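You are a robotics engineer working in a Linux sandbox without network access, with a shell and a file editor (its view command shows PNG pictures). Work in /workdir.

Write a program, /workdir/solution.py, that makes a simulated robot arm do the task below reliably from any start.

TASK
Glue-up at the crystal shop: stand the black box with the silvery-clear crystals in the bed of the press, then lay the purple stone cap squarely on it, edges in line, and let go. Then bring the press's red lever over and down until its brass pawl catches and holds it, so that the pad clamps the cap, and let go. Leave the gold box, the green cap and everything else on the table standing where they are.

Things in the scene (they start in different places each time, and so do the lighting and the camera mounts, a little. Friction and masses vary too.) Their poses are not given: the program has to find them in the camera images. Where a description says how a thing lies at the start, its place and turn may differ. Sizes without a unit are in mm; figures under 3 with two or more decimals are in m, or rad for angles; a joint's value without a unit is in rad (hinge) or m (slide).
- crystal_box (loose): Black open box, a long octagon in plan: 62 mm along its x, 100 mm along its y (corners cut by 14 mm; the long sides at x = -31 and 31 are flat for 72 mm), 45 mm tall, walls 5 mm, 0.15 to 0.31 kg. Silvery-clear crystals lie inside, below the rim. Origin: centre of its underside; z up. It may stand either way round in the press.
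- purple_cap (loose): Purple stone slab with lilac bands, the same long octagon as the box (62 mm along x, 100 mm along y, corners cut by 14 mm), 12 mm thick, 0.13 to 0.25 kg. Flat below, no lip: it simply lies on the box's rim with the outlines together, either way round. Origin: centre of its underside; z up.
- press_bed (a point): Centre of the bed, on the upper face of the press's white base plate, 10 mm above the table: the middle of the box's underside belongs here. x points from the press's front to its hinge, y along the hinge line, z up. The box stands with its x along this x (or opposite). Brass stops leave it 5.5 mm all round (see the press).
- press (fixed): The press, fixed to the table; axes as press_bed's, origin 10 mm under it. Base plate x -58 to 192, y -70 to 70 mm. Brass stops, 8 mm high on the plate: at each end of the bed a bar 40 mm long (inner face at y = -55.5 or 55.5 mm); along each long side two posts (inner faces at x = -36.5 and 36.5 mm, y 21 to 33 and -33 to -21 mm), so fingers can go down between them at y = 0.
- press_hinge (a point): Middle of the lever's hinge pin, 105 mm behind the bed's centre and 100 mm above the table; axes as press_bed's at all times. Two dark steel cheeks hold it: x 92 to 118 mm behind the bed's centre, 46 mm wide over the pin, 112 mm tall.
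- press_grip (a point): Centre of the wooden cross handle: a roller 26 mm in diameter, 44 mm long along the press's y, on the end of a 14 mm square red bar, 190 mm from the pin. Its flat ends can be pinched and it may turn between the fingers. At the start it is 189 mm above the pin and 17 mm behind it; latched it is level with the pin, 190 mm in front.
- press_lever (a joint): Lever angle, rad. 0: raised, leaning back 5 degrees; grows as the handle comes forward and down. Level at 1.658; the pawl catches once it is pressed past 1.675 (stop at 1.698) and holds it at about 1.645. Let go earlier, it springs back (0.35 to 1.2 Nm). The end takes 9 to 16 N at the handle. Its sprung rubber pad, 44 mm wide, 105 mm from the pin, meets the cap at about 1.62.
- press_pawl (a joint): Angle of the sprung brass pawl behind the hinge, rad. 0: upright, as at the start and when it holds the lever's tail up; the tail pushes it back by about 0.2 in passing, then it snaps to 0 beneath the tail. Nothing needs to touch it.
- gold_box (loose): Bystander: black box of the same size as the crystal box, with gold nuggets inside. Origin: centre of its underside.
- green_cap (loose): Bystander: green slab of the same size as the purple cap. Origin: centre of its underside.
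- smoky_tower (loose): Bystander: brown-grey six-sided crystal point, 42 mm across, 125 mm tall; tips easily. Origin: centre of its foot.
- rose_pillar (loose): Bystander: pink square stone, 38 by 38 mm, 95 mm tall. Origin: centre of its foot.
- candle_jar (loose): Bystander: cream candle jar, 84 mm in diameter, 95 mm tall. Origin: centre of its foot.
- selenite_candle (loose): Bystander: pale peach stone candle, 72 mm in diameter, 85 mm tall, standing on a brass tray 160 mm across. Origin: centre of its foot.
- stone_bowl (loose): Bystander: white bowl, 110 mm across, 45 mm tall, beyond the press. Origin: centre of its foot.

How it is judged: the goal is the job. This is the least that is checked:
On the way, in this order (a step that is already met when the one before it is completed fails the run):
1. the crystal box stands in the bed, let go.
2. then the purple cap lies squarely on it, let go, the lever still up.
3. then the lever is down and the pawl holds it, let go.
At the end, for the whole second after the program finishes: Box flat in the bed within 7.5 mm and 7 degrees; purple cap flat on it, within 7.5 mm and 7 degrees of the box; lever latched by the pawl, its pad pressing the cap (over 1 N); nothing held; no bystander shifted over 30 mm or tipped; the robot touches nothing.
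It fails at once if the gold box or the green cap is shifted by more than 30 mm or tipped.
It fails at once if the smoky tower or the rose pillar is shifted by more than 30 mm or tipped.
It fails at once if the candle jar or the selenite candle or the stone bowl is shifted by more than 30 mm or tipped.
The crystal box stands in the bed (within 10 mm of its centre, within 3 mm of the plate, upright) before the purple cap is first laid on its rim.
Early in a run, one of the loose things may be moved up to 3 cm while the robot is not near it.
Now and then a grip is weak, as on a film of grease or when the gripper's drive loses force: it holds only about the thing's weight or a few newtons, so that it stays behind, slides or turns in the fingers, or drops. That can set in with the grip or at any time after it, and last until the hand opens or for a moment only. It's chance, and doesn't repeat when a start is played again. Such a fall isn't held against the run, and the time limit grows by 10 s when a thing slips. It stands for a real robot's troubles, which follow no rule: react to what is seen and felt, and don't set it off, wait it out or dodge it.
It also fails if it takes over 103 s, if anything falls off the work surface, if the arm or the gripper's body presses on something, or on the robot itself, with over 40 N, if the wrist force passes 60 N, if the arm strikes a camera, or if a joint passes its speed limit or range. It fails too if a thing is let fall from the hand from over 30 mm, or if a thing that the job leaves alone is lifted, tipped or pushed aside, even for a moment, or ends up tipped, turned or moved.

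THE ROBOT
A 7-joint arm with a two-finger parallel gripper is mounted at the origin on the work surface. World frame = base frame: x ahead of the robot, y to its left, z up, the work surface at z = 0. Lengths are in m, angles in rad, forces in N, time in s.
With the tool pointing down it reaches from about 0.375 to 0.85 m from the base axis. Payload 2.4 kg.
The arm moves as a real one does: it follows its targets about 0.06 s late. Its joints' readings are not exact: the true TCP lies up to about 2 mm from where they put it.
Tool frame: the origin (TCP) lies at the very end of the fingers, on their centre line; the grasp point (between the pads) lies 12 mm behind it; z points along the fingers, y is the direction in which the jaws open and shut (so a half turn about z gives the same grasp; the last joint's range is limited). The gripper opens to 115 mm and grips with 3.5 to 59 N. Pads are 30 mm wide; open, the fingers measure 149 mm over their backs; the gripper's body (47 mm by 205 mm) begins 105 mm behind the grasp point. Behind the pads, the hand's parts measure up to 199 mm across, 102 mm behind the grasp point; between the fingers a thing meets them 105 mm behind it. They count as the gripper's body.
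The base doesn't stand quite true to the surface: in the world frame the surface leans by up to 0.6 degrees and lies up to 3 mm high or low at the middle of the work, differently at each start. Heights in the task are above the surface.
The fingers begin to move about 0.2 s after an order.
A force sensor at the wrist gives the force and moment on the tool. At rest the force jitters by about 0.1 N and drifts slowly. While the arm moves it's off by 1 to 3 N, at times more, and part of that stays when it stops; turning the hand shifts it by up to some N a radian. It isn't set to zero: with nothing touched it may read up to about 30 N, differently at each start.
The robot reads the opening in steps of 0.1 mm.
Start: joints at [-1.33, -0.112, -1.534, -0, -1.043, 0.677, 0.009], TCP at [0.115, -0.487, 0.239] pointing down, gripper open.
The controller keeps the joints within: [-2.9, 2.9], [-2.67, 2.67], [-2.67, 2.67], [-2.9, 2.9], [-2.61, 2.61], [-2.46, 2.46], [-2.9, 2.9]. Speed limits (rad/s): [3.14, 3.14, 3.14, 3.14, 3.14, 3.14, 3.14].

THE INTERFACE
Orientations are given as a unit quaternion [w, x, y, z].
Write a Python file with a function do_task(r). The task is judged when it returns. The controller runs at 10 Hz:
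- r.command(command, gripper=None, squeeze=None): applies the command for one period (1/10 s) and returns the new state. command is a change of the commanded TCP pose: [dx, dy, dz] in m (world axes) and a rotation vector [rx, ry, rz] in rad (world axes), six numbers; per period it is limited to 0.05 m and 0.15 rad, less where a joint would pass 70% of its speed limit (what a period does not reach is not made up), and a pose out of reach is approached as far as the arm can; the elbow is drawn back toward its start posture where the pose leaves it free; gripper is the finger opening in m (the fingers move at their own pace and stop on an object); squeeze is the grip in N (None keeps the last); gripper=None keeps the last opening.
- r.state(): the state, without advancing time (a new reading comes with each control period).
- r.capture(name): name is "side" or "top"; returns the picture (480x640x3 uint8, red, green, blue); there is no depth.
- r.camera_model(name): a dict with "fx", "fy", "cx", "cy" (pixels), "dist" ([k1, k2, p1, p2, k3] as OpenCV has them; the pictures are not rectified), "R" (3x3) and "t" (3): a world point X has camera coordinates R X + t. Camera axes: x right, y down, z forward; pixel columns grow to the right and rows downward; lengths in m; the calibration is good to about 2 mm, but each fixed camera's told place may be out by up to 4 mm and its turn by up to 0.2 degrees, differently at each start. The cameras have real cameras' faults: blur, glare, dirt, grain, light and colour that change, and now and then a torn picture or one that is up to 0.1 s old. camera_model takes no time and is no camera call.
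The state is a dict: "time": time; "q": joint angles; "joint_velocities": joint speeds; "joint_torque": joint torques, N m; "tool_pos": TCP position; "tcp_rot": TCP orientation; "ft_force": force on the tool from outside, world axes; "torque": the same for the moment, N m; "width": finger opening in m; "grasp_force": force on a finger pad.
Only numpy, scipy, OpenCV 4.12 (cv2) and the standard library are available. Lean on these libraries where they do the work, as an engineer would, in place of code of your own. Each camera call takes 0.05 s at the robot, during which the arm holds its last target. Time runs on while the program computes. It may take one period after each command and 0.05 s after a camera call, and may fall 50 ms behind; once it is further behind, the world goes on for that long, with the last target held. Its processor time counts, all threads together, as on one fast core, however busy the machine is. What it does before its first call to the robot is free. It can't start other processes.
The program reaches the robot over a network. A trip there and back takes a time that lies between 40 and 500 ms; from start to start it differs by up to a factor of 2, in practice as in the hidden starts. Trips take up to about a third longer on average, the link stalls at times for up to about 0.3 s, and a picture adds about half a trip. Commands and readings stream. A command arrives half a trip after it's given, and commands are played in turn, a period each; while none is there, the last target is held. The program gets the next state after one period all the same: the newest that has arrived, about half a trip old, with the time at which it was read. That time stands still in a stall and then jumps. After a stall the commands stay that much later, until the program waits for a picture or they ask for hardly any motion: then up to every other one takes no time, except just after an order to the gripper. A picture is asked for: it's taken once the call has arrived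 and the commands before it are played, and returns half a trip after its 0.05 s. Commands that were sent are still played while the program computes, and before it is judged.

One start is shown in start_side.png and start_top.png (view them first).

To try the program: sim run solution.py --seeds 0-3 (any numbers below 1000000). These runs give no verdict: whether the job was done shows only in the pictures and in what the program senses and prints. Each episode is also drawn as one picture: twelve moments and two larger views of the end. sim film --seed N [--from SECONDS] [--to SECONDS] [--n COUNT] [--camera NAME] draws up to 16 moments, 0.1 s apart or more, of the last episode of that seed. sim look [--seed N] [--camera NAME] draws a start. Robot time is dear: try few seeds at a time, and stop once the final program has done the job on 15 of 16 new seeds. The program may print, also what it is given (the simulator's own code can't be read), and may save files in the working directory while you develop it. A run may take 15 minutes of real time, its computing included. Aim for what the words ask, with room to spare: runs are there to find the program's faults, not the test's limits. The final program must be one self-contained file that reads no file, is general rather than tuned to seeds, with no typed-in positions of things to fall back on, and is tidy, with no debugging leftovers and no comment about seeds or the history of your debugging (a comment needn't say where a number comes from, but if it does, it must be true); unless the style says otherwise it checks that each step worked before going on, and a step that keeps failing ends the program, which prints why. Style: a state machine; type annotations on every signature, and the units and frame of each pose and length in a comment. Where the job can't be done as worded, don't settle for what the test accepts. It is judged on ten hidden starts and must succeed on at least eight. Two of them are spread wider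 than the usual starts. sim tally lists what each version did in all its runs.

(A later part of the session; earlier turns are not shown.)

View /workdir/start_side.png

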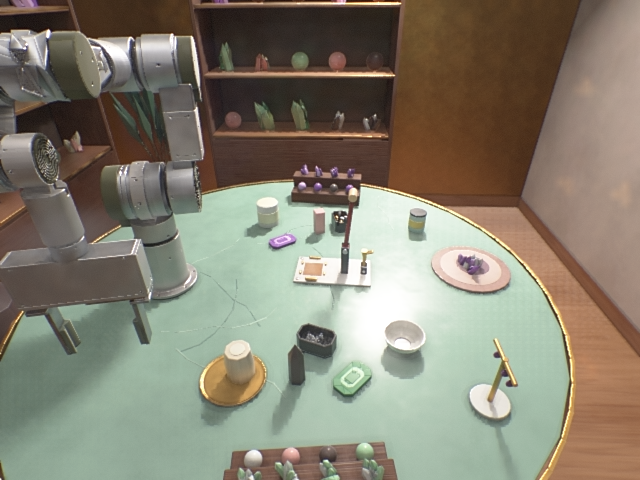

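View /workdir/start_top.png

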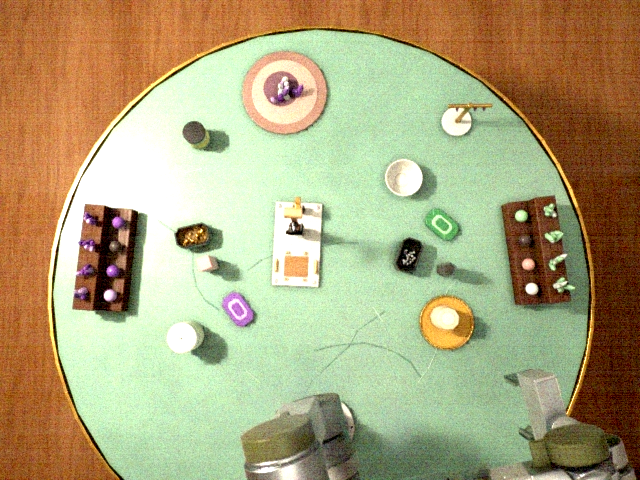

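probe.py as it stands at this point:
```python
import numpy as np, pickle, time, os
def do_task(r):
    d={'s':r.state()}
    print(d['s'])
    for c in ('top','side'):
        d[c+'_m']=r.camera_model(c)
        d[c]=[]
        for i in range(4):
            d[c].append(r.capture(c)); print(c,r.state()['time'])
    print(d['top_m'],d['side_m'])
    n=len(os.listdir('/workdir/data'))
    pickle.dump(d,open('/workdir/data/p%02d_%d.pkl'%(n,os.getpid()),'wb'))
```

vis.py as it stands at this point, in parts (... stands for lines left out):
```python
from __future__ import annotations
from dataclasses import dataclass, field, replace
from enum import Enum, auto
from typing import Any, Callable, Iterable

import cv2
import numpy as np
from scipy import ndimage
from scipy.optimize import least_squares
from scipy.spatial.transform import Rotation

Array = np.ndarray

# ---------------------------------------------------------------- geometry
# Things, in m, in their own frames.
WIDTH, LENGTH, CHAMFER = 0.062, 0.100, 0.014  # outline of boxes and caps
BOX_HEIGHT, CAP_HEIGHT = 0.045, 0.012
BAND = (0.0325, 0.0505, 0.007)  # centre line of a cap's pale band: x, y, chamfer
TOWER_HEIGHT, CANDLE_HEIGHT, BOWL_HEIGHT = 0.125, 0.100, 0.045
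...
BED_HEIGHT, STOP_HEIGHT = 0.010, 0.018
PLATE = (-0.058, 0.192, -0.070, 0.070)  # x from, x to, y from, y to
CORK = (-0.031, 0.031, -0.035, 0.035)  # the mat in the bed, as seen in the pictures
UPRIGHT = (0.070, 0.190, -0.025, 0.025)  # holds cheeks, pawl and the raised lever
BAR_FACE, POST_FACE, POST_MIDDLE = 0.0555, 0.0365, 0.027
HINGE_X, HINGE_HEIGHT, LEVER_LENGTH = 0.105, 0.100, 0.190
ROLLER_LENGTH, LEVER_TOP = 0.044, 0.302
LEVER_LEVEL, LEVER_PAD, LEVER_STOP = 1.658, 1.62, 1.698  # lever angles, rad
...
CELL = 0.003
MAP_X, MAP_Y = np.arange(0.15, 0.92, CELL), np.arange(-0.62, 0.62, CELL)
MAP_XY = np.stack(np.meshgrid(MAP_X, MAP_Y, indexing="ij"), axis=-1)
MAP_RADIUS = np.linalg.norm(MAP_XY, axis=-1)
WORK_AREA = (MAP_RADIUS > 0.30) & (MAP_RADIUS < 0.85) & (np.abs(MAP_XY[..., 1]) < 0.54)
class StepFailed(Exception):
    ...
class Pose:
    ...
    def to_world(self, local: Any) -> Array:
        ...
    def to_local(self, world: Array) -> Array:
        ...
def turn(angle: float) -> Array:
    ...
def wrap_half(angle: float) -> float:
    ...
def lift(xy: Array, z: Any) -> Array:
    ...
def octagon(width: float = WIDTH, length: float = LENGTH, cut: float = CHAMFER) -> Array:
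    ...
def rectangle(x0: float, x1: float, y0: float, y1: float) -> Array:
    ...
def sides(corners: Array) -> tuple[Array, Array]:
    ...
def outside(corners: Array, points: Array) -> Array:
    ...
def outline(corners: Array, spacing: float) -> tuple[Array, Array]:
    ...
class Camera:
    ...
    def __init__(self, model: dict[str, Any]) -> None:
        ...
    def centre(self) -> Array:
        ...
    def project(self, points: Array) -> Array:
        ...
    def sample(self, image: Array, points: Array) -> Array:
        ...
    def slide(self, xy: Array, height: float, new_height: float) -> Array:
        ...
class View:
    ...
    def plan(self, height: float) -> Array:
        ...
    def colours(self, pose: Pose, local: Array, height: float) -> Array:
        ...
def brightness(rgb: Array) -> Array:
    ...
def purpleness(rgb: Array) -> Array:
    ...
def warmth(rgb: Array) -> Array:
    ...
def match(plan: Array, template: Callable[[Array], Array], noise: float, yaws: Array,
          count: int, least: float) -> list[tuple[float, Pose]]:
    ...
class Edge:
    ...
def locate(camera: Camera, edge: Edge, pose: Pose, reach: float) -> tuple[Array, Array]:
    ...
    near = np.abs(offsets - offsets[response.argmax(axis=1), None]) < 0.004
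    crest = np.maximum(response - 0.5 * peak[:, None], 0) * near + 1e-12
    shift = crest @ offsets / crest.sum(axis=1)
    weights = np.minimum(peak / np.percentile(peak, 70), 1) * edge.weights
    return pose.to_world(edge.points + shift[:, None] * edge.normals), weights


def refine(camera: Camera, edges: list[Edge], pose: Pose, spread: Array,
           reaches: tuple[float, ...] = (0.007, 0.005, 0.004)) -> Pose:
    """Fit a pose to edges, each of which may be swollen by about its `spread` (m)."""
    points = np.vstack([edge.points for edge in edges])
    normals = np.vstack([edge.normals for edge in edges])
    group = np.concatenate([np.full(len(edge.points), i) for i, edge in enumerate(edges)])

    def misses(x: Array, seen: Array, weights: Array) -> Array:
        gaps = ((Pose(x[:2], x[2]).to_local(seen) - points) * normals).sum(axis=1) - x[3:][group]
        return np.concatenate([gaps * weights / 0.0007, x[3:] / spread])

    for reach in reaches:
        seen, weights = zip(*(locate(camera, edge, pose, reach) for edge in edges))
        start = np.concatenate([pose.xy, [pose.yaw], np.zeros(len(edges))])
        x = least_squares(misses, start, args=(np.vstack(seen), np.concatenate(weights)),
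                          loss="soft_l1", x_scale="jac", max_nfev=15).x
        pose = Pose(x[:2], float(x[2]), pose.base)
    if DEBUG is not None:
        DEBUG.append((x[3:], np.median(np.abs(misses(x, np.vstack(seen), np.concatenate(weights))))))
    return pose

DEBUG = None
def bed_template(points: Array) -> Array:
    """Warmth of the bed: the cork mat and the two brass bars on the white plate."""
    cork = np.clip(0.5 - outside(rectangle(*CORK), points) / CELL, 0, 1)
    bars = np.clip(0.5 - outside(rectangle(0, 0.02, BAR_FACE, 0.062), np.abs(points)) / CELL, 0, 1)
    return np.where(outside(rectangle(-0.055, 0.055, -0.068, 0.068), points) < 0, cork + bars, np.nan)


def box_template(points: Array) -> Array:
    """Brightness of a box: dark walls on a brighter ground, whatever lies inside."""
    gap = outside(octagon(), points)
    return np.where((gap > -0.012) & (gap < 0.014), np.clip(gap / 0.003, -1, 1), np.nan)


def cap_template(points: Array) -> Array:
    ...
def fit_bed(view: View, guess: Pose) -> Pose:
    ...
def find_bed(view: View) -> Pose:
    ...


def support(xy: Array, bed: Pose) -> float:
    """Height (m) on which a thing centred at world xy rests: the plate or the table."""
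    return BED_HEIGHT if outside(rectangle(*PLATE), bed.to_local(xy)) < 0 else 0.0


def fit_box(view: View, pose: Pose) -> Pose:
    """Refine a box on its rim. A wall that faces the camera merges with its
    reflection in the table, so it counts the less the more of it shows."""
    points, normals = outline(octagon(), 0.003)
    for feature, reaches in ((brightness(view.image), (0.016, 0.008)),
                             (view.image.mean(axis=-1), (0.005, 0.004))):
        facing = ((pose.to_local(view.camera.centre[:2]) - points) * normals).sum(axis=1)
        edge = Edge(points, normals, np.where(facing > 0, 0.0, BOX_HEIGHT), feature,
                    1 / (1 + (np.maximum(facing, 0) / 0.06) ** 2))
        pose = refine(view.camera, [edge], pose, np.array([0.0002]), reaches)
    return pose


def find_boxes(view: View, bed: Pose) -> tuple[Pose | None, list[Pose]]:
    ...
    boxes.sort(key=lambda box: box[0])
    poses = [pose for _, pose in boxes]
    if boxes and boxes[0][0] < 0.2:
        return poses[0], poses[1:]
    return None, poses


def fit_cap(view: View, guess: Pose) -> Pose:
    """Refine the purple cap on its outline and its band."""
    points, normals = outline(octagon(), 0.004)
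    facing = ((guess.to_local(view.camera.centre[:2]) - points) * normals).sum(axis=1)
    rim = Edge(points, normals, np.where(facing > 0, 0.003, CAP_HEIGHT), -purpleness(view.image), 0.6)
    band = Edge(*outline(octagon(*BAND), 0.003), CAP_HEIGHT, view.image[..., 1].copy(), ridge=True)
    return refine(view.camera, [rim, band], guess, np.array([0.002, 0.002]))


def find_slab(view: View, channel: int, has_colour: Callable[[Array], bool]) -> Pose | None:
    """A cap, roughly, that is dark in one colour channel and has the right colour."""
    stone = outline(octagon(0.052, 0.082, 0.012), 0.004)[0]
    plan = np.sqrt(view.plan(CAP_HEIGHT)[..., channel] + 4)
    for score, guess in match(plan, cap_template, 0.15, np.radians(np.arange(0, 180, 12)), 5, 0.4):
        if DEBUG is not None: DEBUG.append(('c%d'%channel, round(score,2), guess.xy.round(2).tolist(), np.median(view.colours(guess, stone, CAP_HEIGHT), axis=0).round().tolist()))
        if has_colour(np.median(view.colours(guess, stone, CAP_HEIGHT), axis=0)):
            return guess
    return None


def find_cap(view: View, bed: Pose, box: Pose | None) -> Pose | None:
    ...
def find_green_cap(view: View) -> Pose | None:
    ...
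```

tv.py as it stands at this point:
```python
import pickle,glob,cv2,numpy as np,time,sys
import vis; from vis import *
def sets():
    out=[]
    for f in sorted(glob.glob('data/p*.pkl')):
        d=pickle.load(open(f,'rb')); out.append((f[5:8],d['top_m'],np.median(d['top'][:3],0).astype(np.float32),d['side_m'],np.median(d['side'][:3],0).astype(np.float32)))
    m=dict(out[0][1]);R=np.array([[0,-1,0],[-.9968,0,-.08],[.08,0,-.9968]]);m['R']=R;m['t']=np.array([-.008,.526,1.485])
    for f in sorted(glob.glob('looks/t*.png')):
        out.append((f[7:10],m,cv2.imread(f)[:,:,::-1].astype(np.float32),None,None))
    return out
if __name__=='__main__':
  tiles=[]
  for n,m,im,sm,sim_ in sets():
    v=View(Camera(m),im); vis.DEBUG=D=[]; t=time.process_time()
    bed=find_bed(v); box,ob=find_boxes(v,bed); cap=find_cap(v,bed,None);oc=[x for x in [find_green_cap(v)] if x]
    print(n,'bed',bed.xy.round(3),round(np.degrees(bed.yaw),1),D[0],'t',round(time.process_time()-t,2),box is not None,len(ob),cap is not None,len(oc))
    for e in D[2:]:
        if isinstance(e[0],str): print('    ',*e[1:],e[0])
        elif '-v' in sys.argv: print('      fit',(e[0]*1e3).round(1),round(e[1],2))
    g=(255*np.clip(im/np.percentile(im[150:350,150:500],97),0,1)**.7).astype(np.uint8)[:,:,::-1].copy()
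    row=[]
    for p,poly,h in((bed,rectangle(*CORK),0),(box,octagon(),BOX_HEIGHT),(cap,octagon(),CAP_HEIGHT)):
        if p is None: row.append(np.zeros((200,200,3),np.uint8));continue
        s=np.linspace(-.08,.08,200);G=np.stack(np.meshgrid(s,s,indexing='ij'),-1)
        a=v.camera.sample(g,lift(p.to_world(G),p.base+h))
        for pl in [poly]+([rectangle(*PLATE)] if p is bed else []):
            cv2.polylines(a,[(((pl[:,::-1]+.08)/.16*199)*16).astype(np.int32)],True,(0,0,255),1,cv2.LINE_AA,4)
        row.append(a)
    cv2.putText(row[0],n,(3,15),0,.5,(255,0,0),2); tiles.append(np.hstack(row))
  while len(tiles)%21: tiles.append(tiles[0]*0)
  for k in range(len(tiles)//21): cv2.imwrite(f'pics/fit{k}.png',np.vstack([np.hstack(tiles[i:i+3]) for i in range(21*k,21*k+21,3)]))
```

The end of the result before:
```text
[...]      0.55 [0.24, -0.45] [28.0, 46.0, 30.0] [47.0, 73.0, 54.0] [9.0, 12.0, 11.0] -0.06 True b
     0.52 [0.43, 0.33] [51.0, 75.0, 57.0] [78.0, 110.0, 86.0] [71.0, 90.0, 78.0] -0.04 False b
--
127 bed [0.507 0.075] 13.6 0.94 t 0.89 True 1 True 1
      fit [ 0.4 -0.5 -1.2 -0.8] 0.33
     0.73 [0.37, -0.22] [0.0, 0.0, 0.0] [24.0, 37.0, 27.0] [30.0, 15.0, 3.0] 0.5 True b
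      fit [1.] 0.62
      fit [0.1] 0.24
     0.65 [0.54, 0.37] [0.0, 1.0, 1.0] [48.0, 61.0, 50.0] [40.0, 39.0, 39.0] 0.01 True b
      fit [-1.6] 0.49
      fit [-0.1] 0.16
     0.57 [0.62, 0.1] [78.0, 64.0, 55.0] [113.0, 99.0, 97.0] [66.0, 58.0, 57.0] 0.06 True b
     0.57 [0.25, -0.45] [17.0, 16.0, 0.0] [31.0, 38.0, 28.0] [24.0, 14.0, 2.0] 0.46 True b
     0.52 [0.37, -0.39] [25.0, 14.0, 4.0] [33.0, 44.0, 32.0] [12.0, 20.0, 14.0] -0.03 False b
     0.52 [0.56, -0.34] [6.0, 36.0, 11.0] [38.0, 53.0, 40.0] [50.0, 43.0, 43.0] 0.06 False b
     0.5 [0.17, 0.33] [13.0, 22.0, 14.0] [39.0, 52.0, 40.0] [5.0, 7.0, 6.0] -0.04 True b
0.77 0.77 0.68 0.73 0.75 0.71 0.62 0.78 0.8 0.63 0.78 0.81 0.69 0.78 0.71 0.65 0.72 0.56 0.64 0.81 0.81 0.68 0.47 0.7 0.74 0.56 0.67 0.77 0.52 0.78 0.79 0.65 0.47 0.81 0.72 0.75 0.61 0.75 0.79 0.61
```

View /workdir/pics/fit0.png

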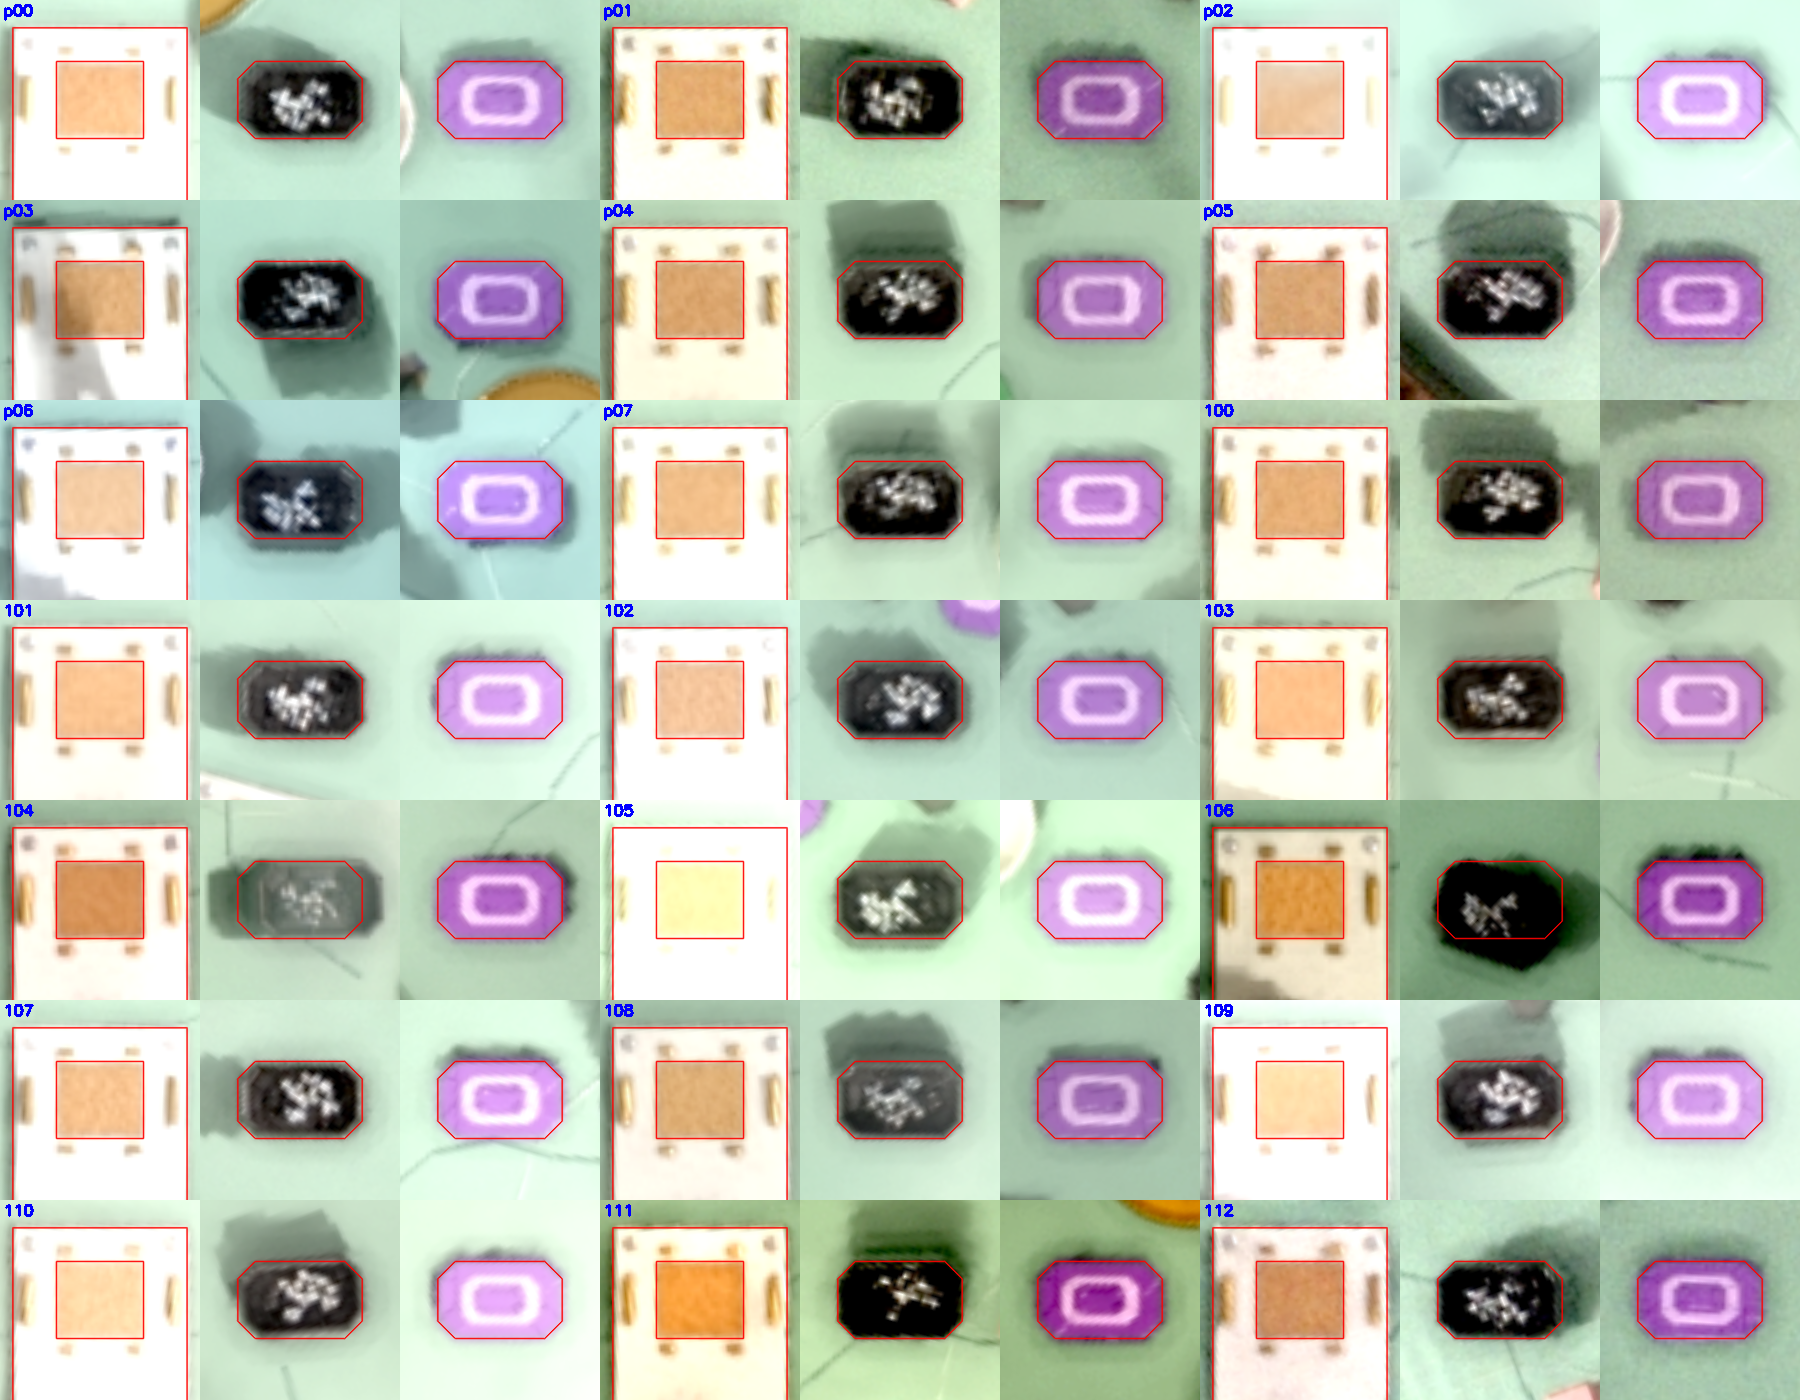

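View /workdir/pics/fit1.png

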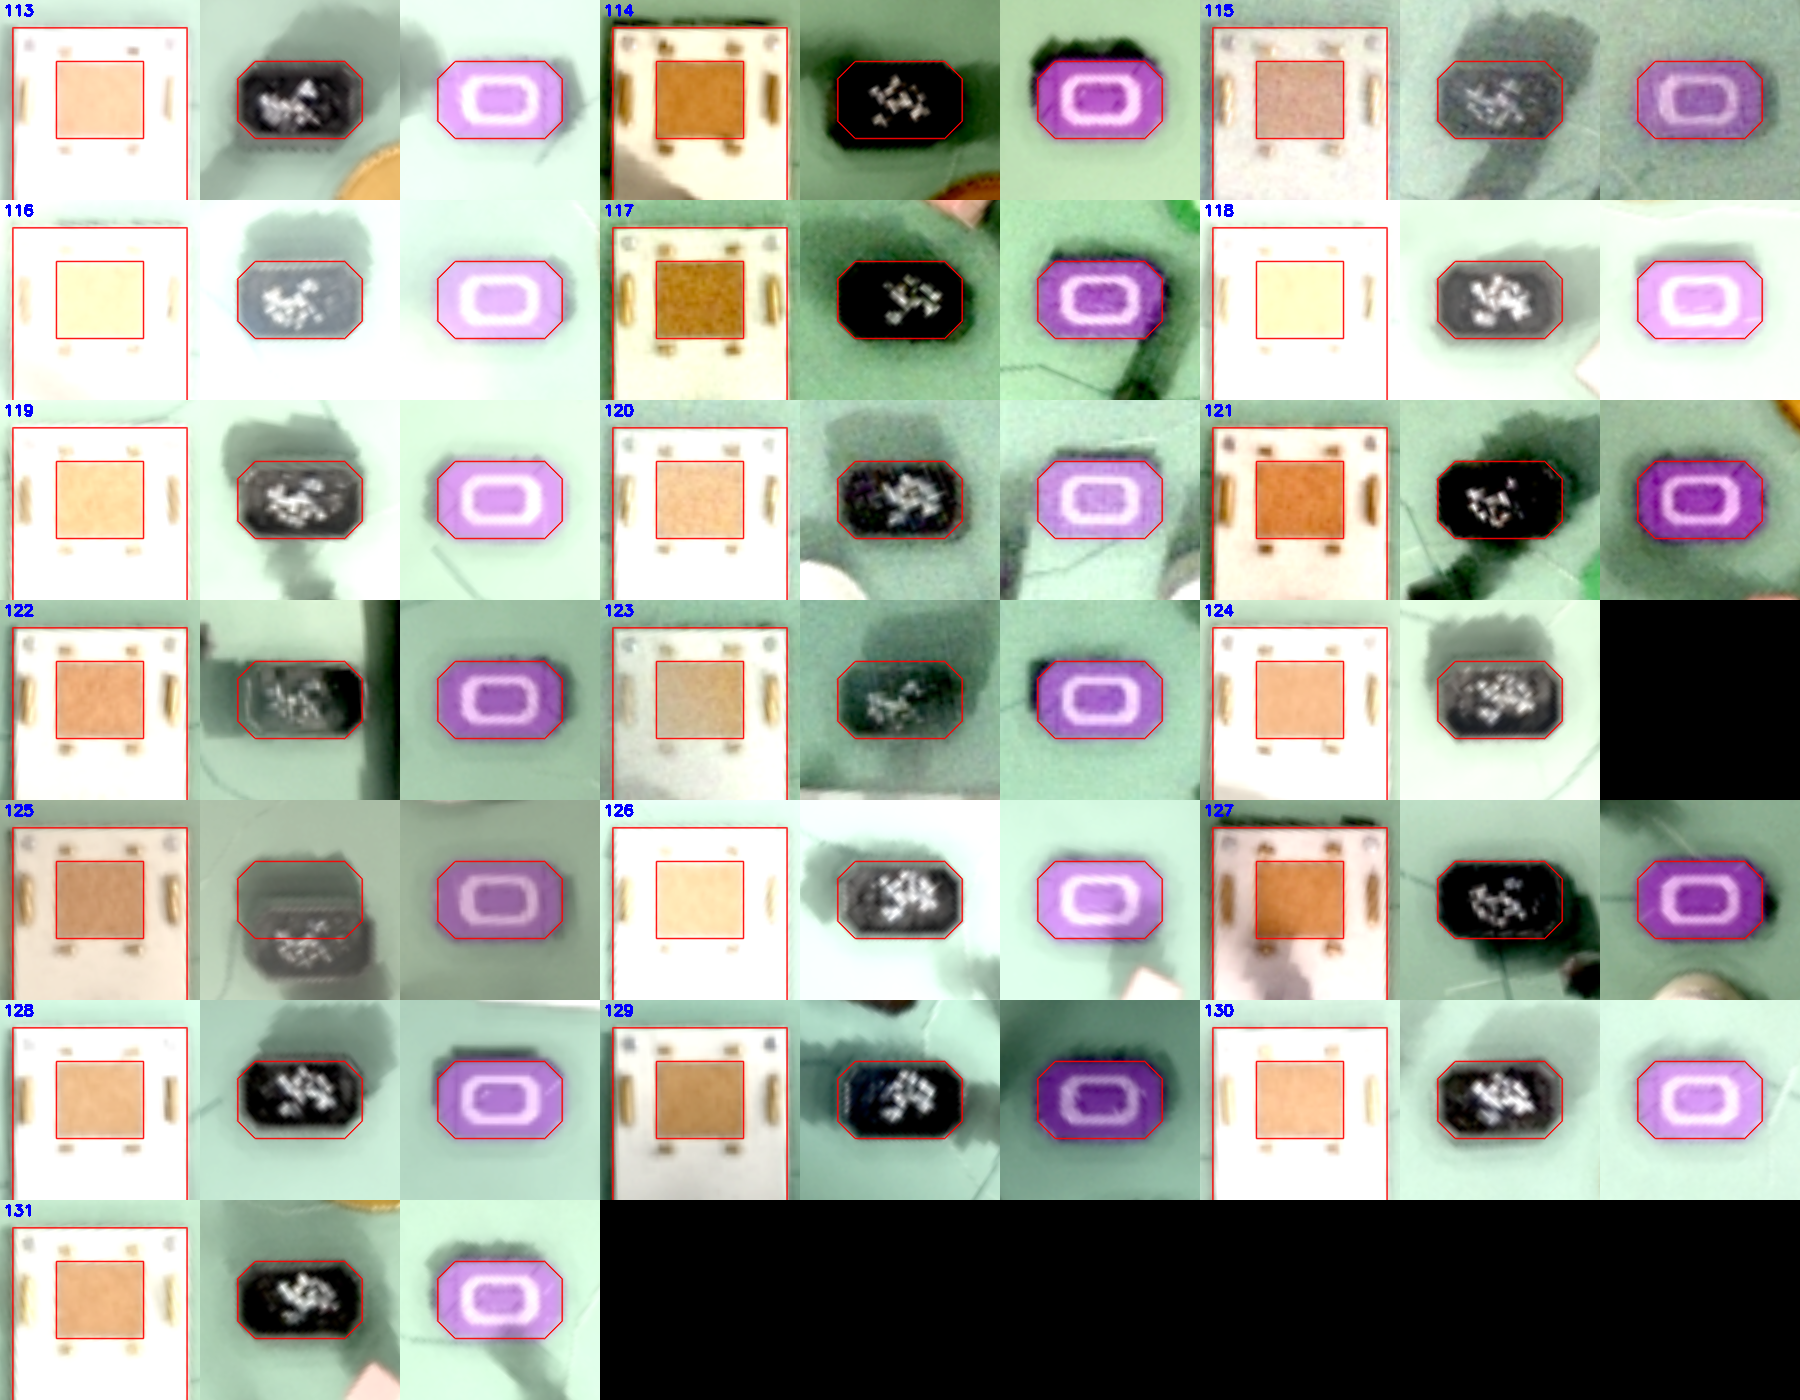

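```bash
cd /workdir; grep -A22 "^124" out.txt | grep -E " c[01]$"; sed -i 's/range(4)/range(3)/; /print(/d' probe.py; sed -i "s/d\[c\]=\[\]/d[c]=[]/; s/for i in range(3):/for i in range(3): d[c].append(r.capture(c))/" probe.py; cat probe.py; for s in 104 106 114 115 116 120 123 124 125 128; do sim run probe.py --seeds $s | head -1; done; ls data
```

```text
     0.47 [0.57, -0.36] [60.0, 43.0, 20.0] c1
     0.63 [0.4, -0.25] [103.0, 180.0, 109.0] c0
import numpy as np, pickle, time, os
def do_task(r):
    d={'s':r.state()}
    for c in ('top','side'):
        d[c+'_m']=r.camera_model(c)
        d[c]=[]
        for i in range(3): d[c].append(r.capture(c))
    n=len(os.listdir('/workdir/data'))
    pickle.dump(d,open('/workdir/data/p%02d_%d.pkl'%(n,os.getpid()),'wb'))
seed 104: ran (2.57 s)
seed 106: ran (2.78 s)
seed 114: ran (2.57 s)
seed 115: ran (2.46 s)
seed 116: ran (2.81 s)
seed 120: ran (2.63 s)
seed 123: ran (2.82 s)
seed 124: ran (2.9 s)
seed 125: ran (2.35 s)
seed 128: ran (2.91 s, 0.05 s of it while the program computed)
p00_1061.pkl
p01_1057.pkl
p02_1056.pkl
p03_1054.pkl
p04_2640.pkl
p05_2673.pkl
p06_2670.pkl
p07_2676.pkl
p08_8463.pkl
p09_8769.pkl
p10_9125.pkl
p11_9431.pkl
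p12_9737.pkl
p13_10093.pkl
p14_10399.pkl
p15_10714.pkl
p16_11020.pkl
p17_11326.pkl
```

```bash
cd /workdir; python - <<'E'
s=open('vis.py').read()
a=s.index('def fit_box');b=s.index('def fit_cap')
s=s[:a]+'''def silhouette_scores(view: View, guess: Pose, shifts: Array, yaws: Array) -> Array:
    """How well a box's silhouette lies on dark-to-bright edges, by yaw and shift.

    `shifts` (rows, columns, 2) are world xy offsets from the guess, in m.
    """
    step, half = 0.002, 90
    rim = guess.base + BOX_HEIGHT
    steps = np.arange(-half, half + 1) * step
    patch = guess.xy + np.stack(np.meshgrid(steps, steps, indexing="ij"), axis=-1)
    rgb = view.camera.sample(view.image, lift(patch, rim))
    plan = cv2.GaussianBlur(np.sqrt(np.maximum(2 * rgb[..., 1] - rgb[..., 0], 0) + 4), None, 0.8)
    slope = np.stack(np.gradient(plan), axis=-1)
    size = np.linalg.norm(slope, axis=-1, keepdims=True)
    slope /= size + 0.5 * np.percentile(size, 90) + 1e-3
    scores = []
    for yaw in yaws:
        corners = Pose(guess.xy, yaw).to_world(octagon())
        corners = np.vstack([corners, view.camera.slide(corners, guess.base, rim)])
        points, normals = outline(corners[ConvexHull(corners).vertices], 0.005)
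        cells = np.rint((points - guess.xy + shifts[:, :, None]) / step).astype(int) + half
        cells = np.clip(cells, 0, 2 * half)
        scores.append((slope[cells[..., 0], cells[..., 1]] * normals).sum(axis=-1).mean(axis=-1))
    return np.array(scores)


def fit_box(top: View, side: View, guess: Pose) -> Pose:
    """Refine a box: both cameras tell it from its shadow, then the top one fits its rim.

    A wall that faces the camera merges with its reflection in the table, so it counts
    the less the more of it shows.
    """
    steps = np.arange(-0.036, 0.0361, 0.002)
    shifts = np.stack(np.meshgrid(steps, steps, indexing="ij"), axis=-1)
    yaws = guess.yaw + np.radians(np.arange(-35, 36, 5))
    above, beside = (silhouette_scores(view, guess, shifts, yaws) for view in (top, side))
    scores = above + ndimage.maximum_filter(beside, (1, 5, 7))  # the cameras disagree a little
    k, row, column = np.unravel_index(scores.argmax(), scores.shape)
    if DEBUG is not None: DEBUG.append(('sil',scores.max().round(2),above[k,row,column].round(2),above.max().round(2),beside.max().round(2),shifts[row,column].round(3)))
    pose = Pose(guess.xy + shifts[row, column], float(yaws[k]), guess.base)
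    points, normals = outline(octagon(), 0.003)
    facing = ((pose.to_local(top.camera.centre[:2]) - points) * normals).sum(axis=1)
    edge = Edge(points, normals, np.where(facing > 0, 0.0, BOX_HEIGHT), top.image.mean(axis=-1),
                1 / (1 + (np.maximum(facing, 0) / 0.06) ** 2))
    return refine(top.camera, [edge], pose, np.array([0.0002]))


def find_boxes(top: View, side: View, bed: Pose) -> tuple[Pose | None, list[Pose]]:
    """The crystal box, if it is seen, and any other box."""
    height = 0.6 * BOX_HEIGHT
    inside = outline(octagon(0.036, 0.07, 0.008), 0.003)[0]
    inside = np.vstack([inside * share for share in (0.2, 0.4, 0.6, 0.8, 1.0)])
    walls = outline(octagon(0.054, 0.092, 0.012), 0.004)[0]
    boxes = []
    for score, guess in match(brightness(top.plan(height)), slab_template, 0.2,
                              np.radians(np.arange(0, 180, 15)), 8, 0.45):
        wall = np.median(top.colours(guess, walls, height), axis=0)
        ground = np.median(top.colours(guess, walls * 1.6, height), axis=0)
        content = top.colours(guess, inside, height)
        content = content[np.argsort(content.sum(axis=1))]
        glints = content[-len(content) // 6:].mean(axis=0) - content[:len(content) // 3].mean(axis=0)
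        black = wall.max() < 0.8 * ground.max() and np.ptp(wall) < 12 + 0.3 * (ground - wall).max()
        if DEBUG is not None: DEBUG.append(('b', round(score,2), guess.xy.round(2).tolist(), wall.round().tolist(), ground.round().tolist(), (glints).round().tolist(), round(float(warmth(glints)),2),black))
        if black and glints.max() > 12 and abs(purpleness(wall)) < 16 and len(boxes) < 2:
            pose = fit_box(top, side, replace(guess, base=support(guess.xy, bed)))
            boxes.append((float(warmth(glints)), pose))
    boxes.sort(key=lambda box: box[0])
    poses = [pose for _, pose in boxes]
    if boxes and boxes[0][0] < 0.2:
        return poses[0], poses[1:]
    return None, poses


'''+s[b:]
s=s.replace("from scipy.spatial.transform","from scipy.spatial import ConvexHull\nfrom scipy.spatial.transform")
s=s.replace('def box_template','def slab_template').replace('"""Brightness of a box: dark walls on a brighter ground, whatever lies inside."""','"""A box or cap whose border is lower than the ground, whatever is in its middle."""')
a=s.index('def find_slab')
s=s[:a]+'''def find_slab(view: View, plan: Array, template: Callable[[Array], Array], noise: float,
              has_colour: Callable[[Array], bool]) -> Pose | None:
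    """The best match of a cap's template that has the right colour, if any."""
    stone = outline(octagon(0.052, 0.082, 0.012), 0.004)[0]
    for score, guess in match(plan, template, noise, np.radians(np.arange(0, 180, 15)), 5, 0.45):
        if DEBUG is not None: DEBUG.append(('c%d'%(template is cap_template), round(score,2), guess.xy.round(2).tolist(), np.median(view.colours(guess, stone, CAP_HEIGHT), axis=0).round().tolist()))
        if has_colour(np.median(view.colours(guess, stone, CAP_HEIGHT), axis=0)):
            return guess
    return None


def find_cap(view: View, bed: Pose, box: Pose | None) -> Pose | None:
    """The purple cap, if it is seen. It may lie on the table, the plate or the box."""
    guess = find_slab(view, -purpleness(view.plan(CAP_HEIGHT)), slab_template, 8.0,
                      lambda rgb: min(rgb[0], rgb[2]) > rgb[1] + 6)
    if guess is None:
        return None
    base = support(guess.xy, bed)
    if box is not None and outside(octagon(), box.to_local(guess.xy)) < 0:
        base = box.base + BOX_HEIGHT
    xy = view.camera.slide(guess.xy, CAP_HEIGHT, base + CAP_HEIGHT)
    return fit_cap(view, Pose(xy, guess.yaw, base))


def find_green_cap(view: View) -> Pose | None:
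    """The green cap, roughly, if it is seen."""
    return find_slab(view, np.sqrt(view.plan(CAP_HEIGHT)[..., 0] + 4), cap_template, 0.15,
                     lambda rgb: purpleness(rgb) < -20)
'''
s=s.replace("pose: Pose, spread: Array,\n           reaches: tuple[float, ...] = (0.007, 0.005, 0.004)) -> Pose:","pose: Pose, spread: Array) -> Pose:").replace("for reach in reaches:","for reach in (0.006, 0.005, 0.004):")
open('vis.py','w').write(s)
t=open('tv.py').read()
t=t.replace("box,ob=find_boxes(v,bed)","sv=View(Camera(sm or m),sim_ if sm else im*0); box,ob=find_boxes(v,sv,bed)")
t=t.replace("    for e in D[2:]:","""    if sm:
        vis.DEBUG=None; b2=fit_bed(sv,fit_bed(sv,bed)); c2=find_cap(sv,bed,None); print('    SIDE',n,((b2.xy-bed.xy)*1e3).round(1),round(np.degrees(b2.yaw-bed.yaw),2),c2 and (((c2.xy-cap.xy-b2.xy+bed.xy)*1e3).round(1),round(np.degrees(wrap_half(c2.yaw-cap.yaw)),1)))
    for e in D[2:]:""").replace("%21","%27").replace("//21","//27").replace("21*k,21*k+21","27*k,27*k+27")
open('tv.py','w').write(t)
E
python tv.py  > out.txt; grep bed out.txt | grep -v "True 1 True 1"; grep SIDE out.txt; grep -E "bed|sil" out.txt | head -54|cut -c1-60; grep c0 out.txt | awk '{printf "%s ",$1}'
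```

View /workdir/pics/fit0.png

```text
p12 bed [ 0.493 -0.083] 8.6 0.87 t 0.91 True 1 True 0
p16 bed [ 0.461 -0.069] -11.0 0.92 t 1.13 True 1 True 0
p17 bed [0.462 0.113] -3.2 0.93 t 1.15 True 1 True 0
105 bed [0.47  0.059] 14.9 0.91 t 1.05 True 0 True 1
116 bed [ 0.517 -0.085] 10.2 0.88 t 1.29 True 1 True 0
118 bed [ 0.524 -0.   ] 11.0 0.87 t 0.97 True 1 True 0
120 bed [ 0.502 -0.015] 6.2 0.92 t 1.06 True 1 True 0
125 bed [ 0.487 -0.081] -9.6 0.92 t 0.91 True 1 True 0
128 bed [0.49  0.119] -2.9 0.93 t 1.02 True 1 True 0
    SIDE p00 [ 1.4 -5.5] -0.05 (array([-1.2,  4.6]), np.float64(0.5))
    SIDE p01 [-2.8  0.3] 0.31 (array([ 1. , -0.4]), np.float64(-0.9))
    SIDE p02 [-4.1  1.2] -0.19 (array([-1.5,  6.8]), np.float64(2.9))
    SIDE p03 [  4.3 -12.9] -0.98 (array([-0.2,  1.9]), np.float64(0.3))
    SIDE p04 [-0.2  4.4] -0.15 (array([ 1.7, -0.5]), np.float64(0.2))
    SIDE p05 [3.1 7.7] -0.49 (array([-1. , -1.1]), np.float64(0.2))
    SIDE p06 [-0.2  1. ] -0.1 (array([-1.4,  2.1]), np.float64(1.3))
    SIDE p07 [-2.6  5.1] 0.25 (array([ 0.7, -3.3]), np.float64(1.2))
    SIDE p08 [-0.4 -1.8] -0.55 None
    SIDE p09 [ 1.6 -4.3] 0.59 (array([ 1. , -1.7]), np.float64(-0.9))
    SIDE p10 [ 4.3 10.1] -0.05 (array([2.5, 0.5]), np.float64(-2.1))
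    SIDE p11 [-0.9 -7.2] -0.16 (array([-0.1,  3. ]), np.float64(0.6))
    SIDE p12 [5.1 1.7] 0.22 (array([ 0.3, -1.1]), np.float64(0.2))
    SIDE p13 [-5.1 -5.9] -0.21 (array([-0.2, -6.2]), np.float64(-1.6))
    SIDE p14 [-1.4 -1.1] -0.62 (array([2.1, 5.4]), np.float64(0.2))
    SIDE p15 [1.2 2.2] -1.04 (array([-12.2,   2.9]), np.float64(-2.2))
    SIDE p16 [4.2 0.7] -0.0 (array([-0.9,  1.1]), np.float64(-0.0))
    SIDE p17 [-1.9 -6.4] -0.37 (array([-0.3, -0.4]), np.float64(0.5))
p00 bed [0.464 0.082] 3.0 0.92 t 1.45 True 1 True 1
     1.58 0.78 0.78 0.8 [-0.002  0.004] sil
     1.35 0.69 0.72 0.67 [ 0.004 -0.002] sil
p01 bed [0.441 0.06 ] -14.1 0.92 t 1.0 True 1 True 1
     1.52 0.77 0.77 0.75 [0.    0.002] sil
     1.26 0.72 0.76 0.56 [-0.004 -0.01 ] sil
p02 bed [ 0.553 -0.043] 0.1 0.89 t 0.9 True 1 True 1
     1.67 0.86 0.86 0.8 [-0.002  0.004] sil
     1.59 0.86 0.86 0.73 [0.    0.002] sil
p03 bed [0.484 0.062] -6.4 0.92 t 0.99 True 1 True 1
     1.46 0.72 0.75 0.77 [ 0.004 -0.002] sil
     1.18 0.65 0.75 0.57 [ 0.008 -0.006] sil
p04 bed [0.535 0.032] -14.7 0.92 t 1.05 True 1 True 1
     1.54 0.78 0.78 0.76 [0.002 0.002] sil
     1.41 0.8 0.8 0.62 [-0.002 -0.006] sil
p05 bed [0.445 0.023] -12.8 0.93 t 0.93 True 1 True 1
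     1.46 0.8 0.8 0.66 [0.    0.004] sil
     1.14 0.67 0.69 0.51 [ 0.004 -0.004] sil
p06 bed [0.527 0.008] -7.5 0.93 t 0.98 True 1 True 1
     1.64 0.83 0.83 0.81 [-0.002  0.002] sil
     1.3 0.66 0.67 0.63 [-0.004 -0.004] sil
p07 bed [0.481 0.023] -9.4 0.93 t 0.97 True 1 True 1
     1.3 0.76 0.76 0.59 [0.    0.002] sil
     1.5 0.79 0.79 0.74 [-0.002 -0.006] sil
p08 bed [ 0.532 -0.128] -4.4 0.93 t 0.92 True 1 True 1
     1.64 0.84 0.85 0.8 [-0.002  0.004] sil
     1.3 0.67 0.67 0.62 [-0.002  0.034] sil
p09 bed [ 0.549 -0.039] -1.4 0.92 t 0.91 True 1 True 1
     1.64 0.84 0.84 0.81 [0. 0.] sil
     1.54 0.85 0.85 0.69 [-0.004 -0.002] sil
p10 bed [ 0.468 -0.019] 7.0 0.94 t 0.96 True 1 True 1
     1.48 0.72 0.75 0.77 [0.    0.004] sil
     0.64 0.38 0.39 0.32 [0.01  0.006] sil
p11 bed [0.519 0.099] 11.0 0.88 t 0.91 True 1 True 1
     1.69 0.84 0.84 0.85 [-0.002  0.002] sil
     1.32 0.62 0.62 0.7 [ 0.002 -0.01 ] sil
p12 bed [ 0.493 -0.083] 8.6 0.87 t 0.91 True 1 True 0
     1.47 0.75 0.8 0.71 [0.002 0.002] sil
     1.6 0.82 0.84 0.78 [0.002 0.004] sil
p13 bed [ 0.501 -0.027] 5.3 0.92 t 0.9 True 1 True 1
     1.65 0.84 0.84 0.81 [-0.002  0.006] sil
     1.48 0.69 0.69 0.78 [0.    0.002] sil
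p14 bed [ 0.455 -0.048] -10.7 0.85 t 0.93 True 1 True 1
     1.3 0.66 0.66 0.64 [0.002 0.   ] sil
     1.39 0.76 0.76 0.63 [-0.004 -0.006] sil
p15 bed [ 0.561 -0.072] 8.4 0.93 t 0.94 True 1 True 1
     1.5 0.79 0.82 0.74 [-0.004  0.002] sil
     1.43 0.69 0.72 0.74 [-0.004 -0.002] sil
p16 bed [ 0.461 -0.069] -11.0 0.92 t 1.13 True 1 True 0
     1.33 0.73 0.73 0.6 [0.002 0.006] sil
     1.43 0.67 0.71 0.76 [0.01  0.026] sil
p17 bed [0.462 0.113] -3.2 0.93 t 1.15 True 1 True 0
     1.56 0.8 0.8 0.76 [-0.002  0.006] sil
     1.67 0.85 0.85 0.81 [0.    0.002] sil
0.95 0.91 0.93 0.93 0.95 0.92 0.92 0.94 0.94 0.92 0.89 0.9 0.93 0.95 0.94 0.8 0.9 0.95 0.92 0.93 0.95 0.95 0.92 0.95 0.91 0.96 0.91 0.94 0.95 0.9 0.92 0.96 0.89 0.89 0.93 0.89 0.91 0.95 0.95 0.89 0.88 0.93 0.81 0.89 0.95 0.87 0.95 0.9 0.96 0.93
```

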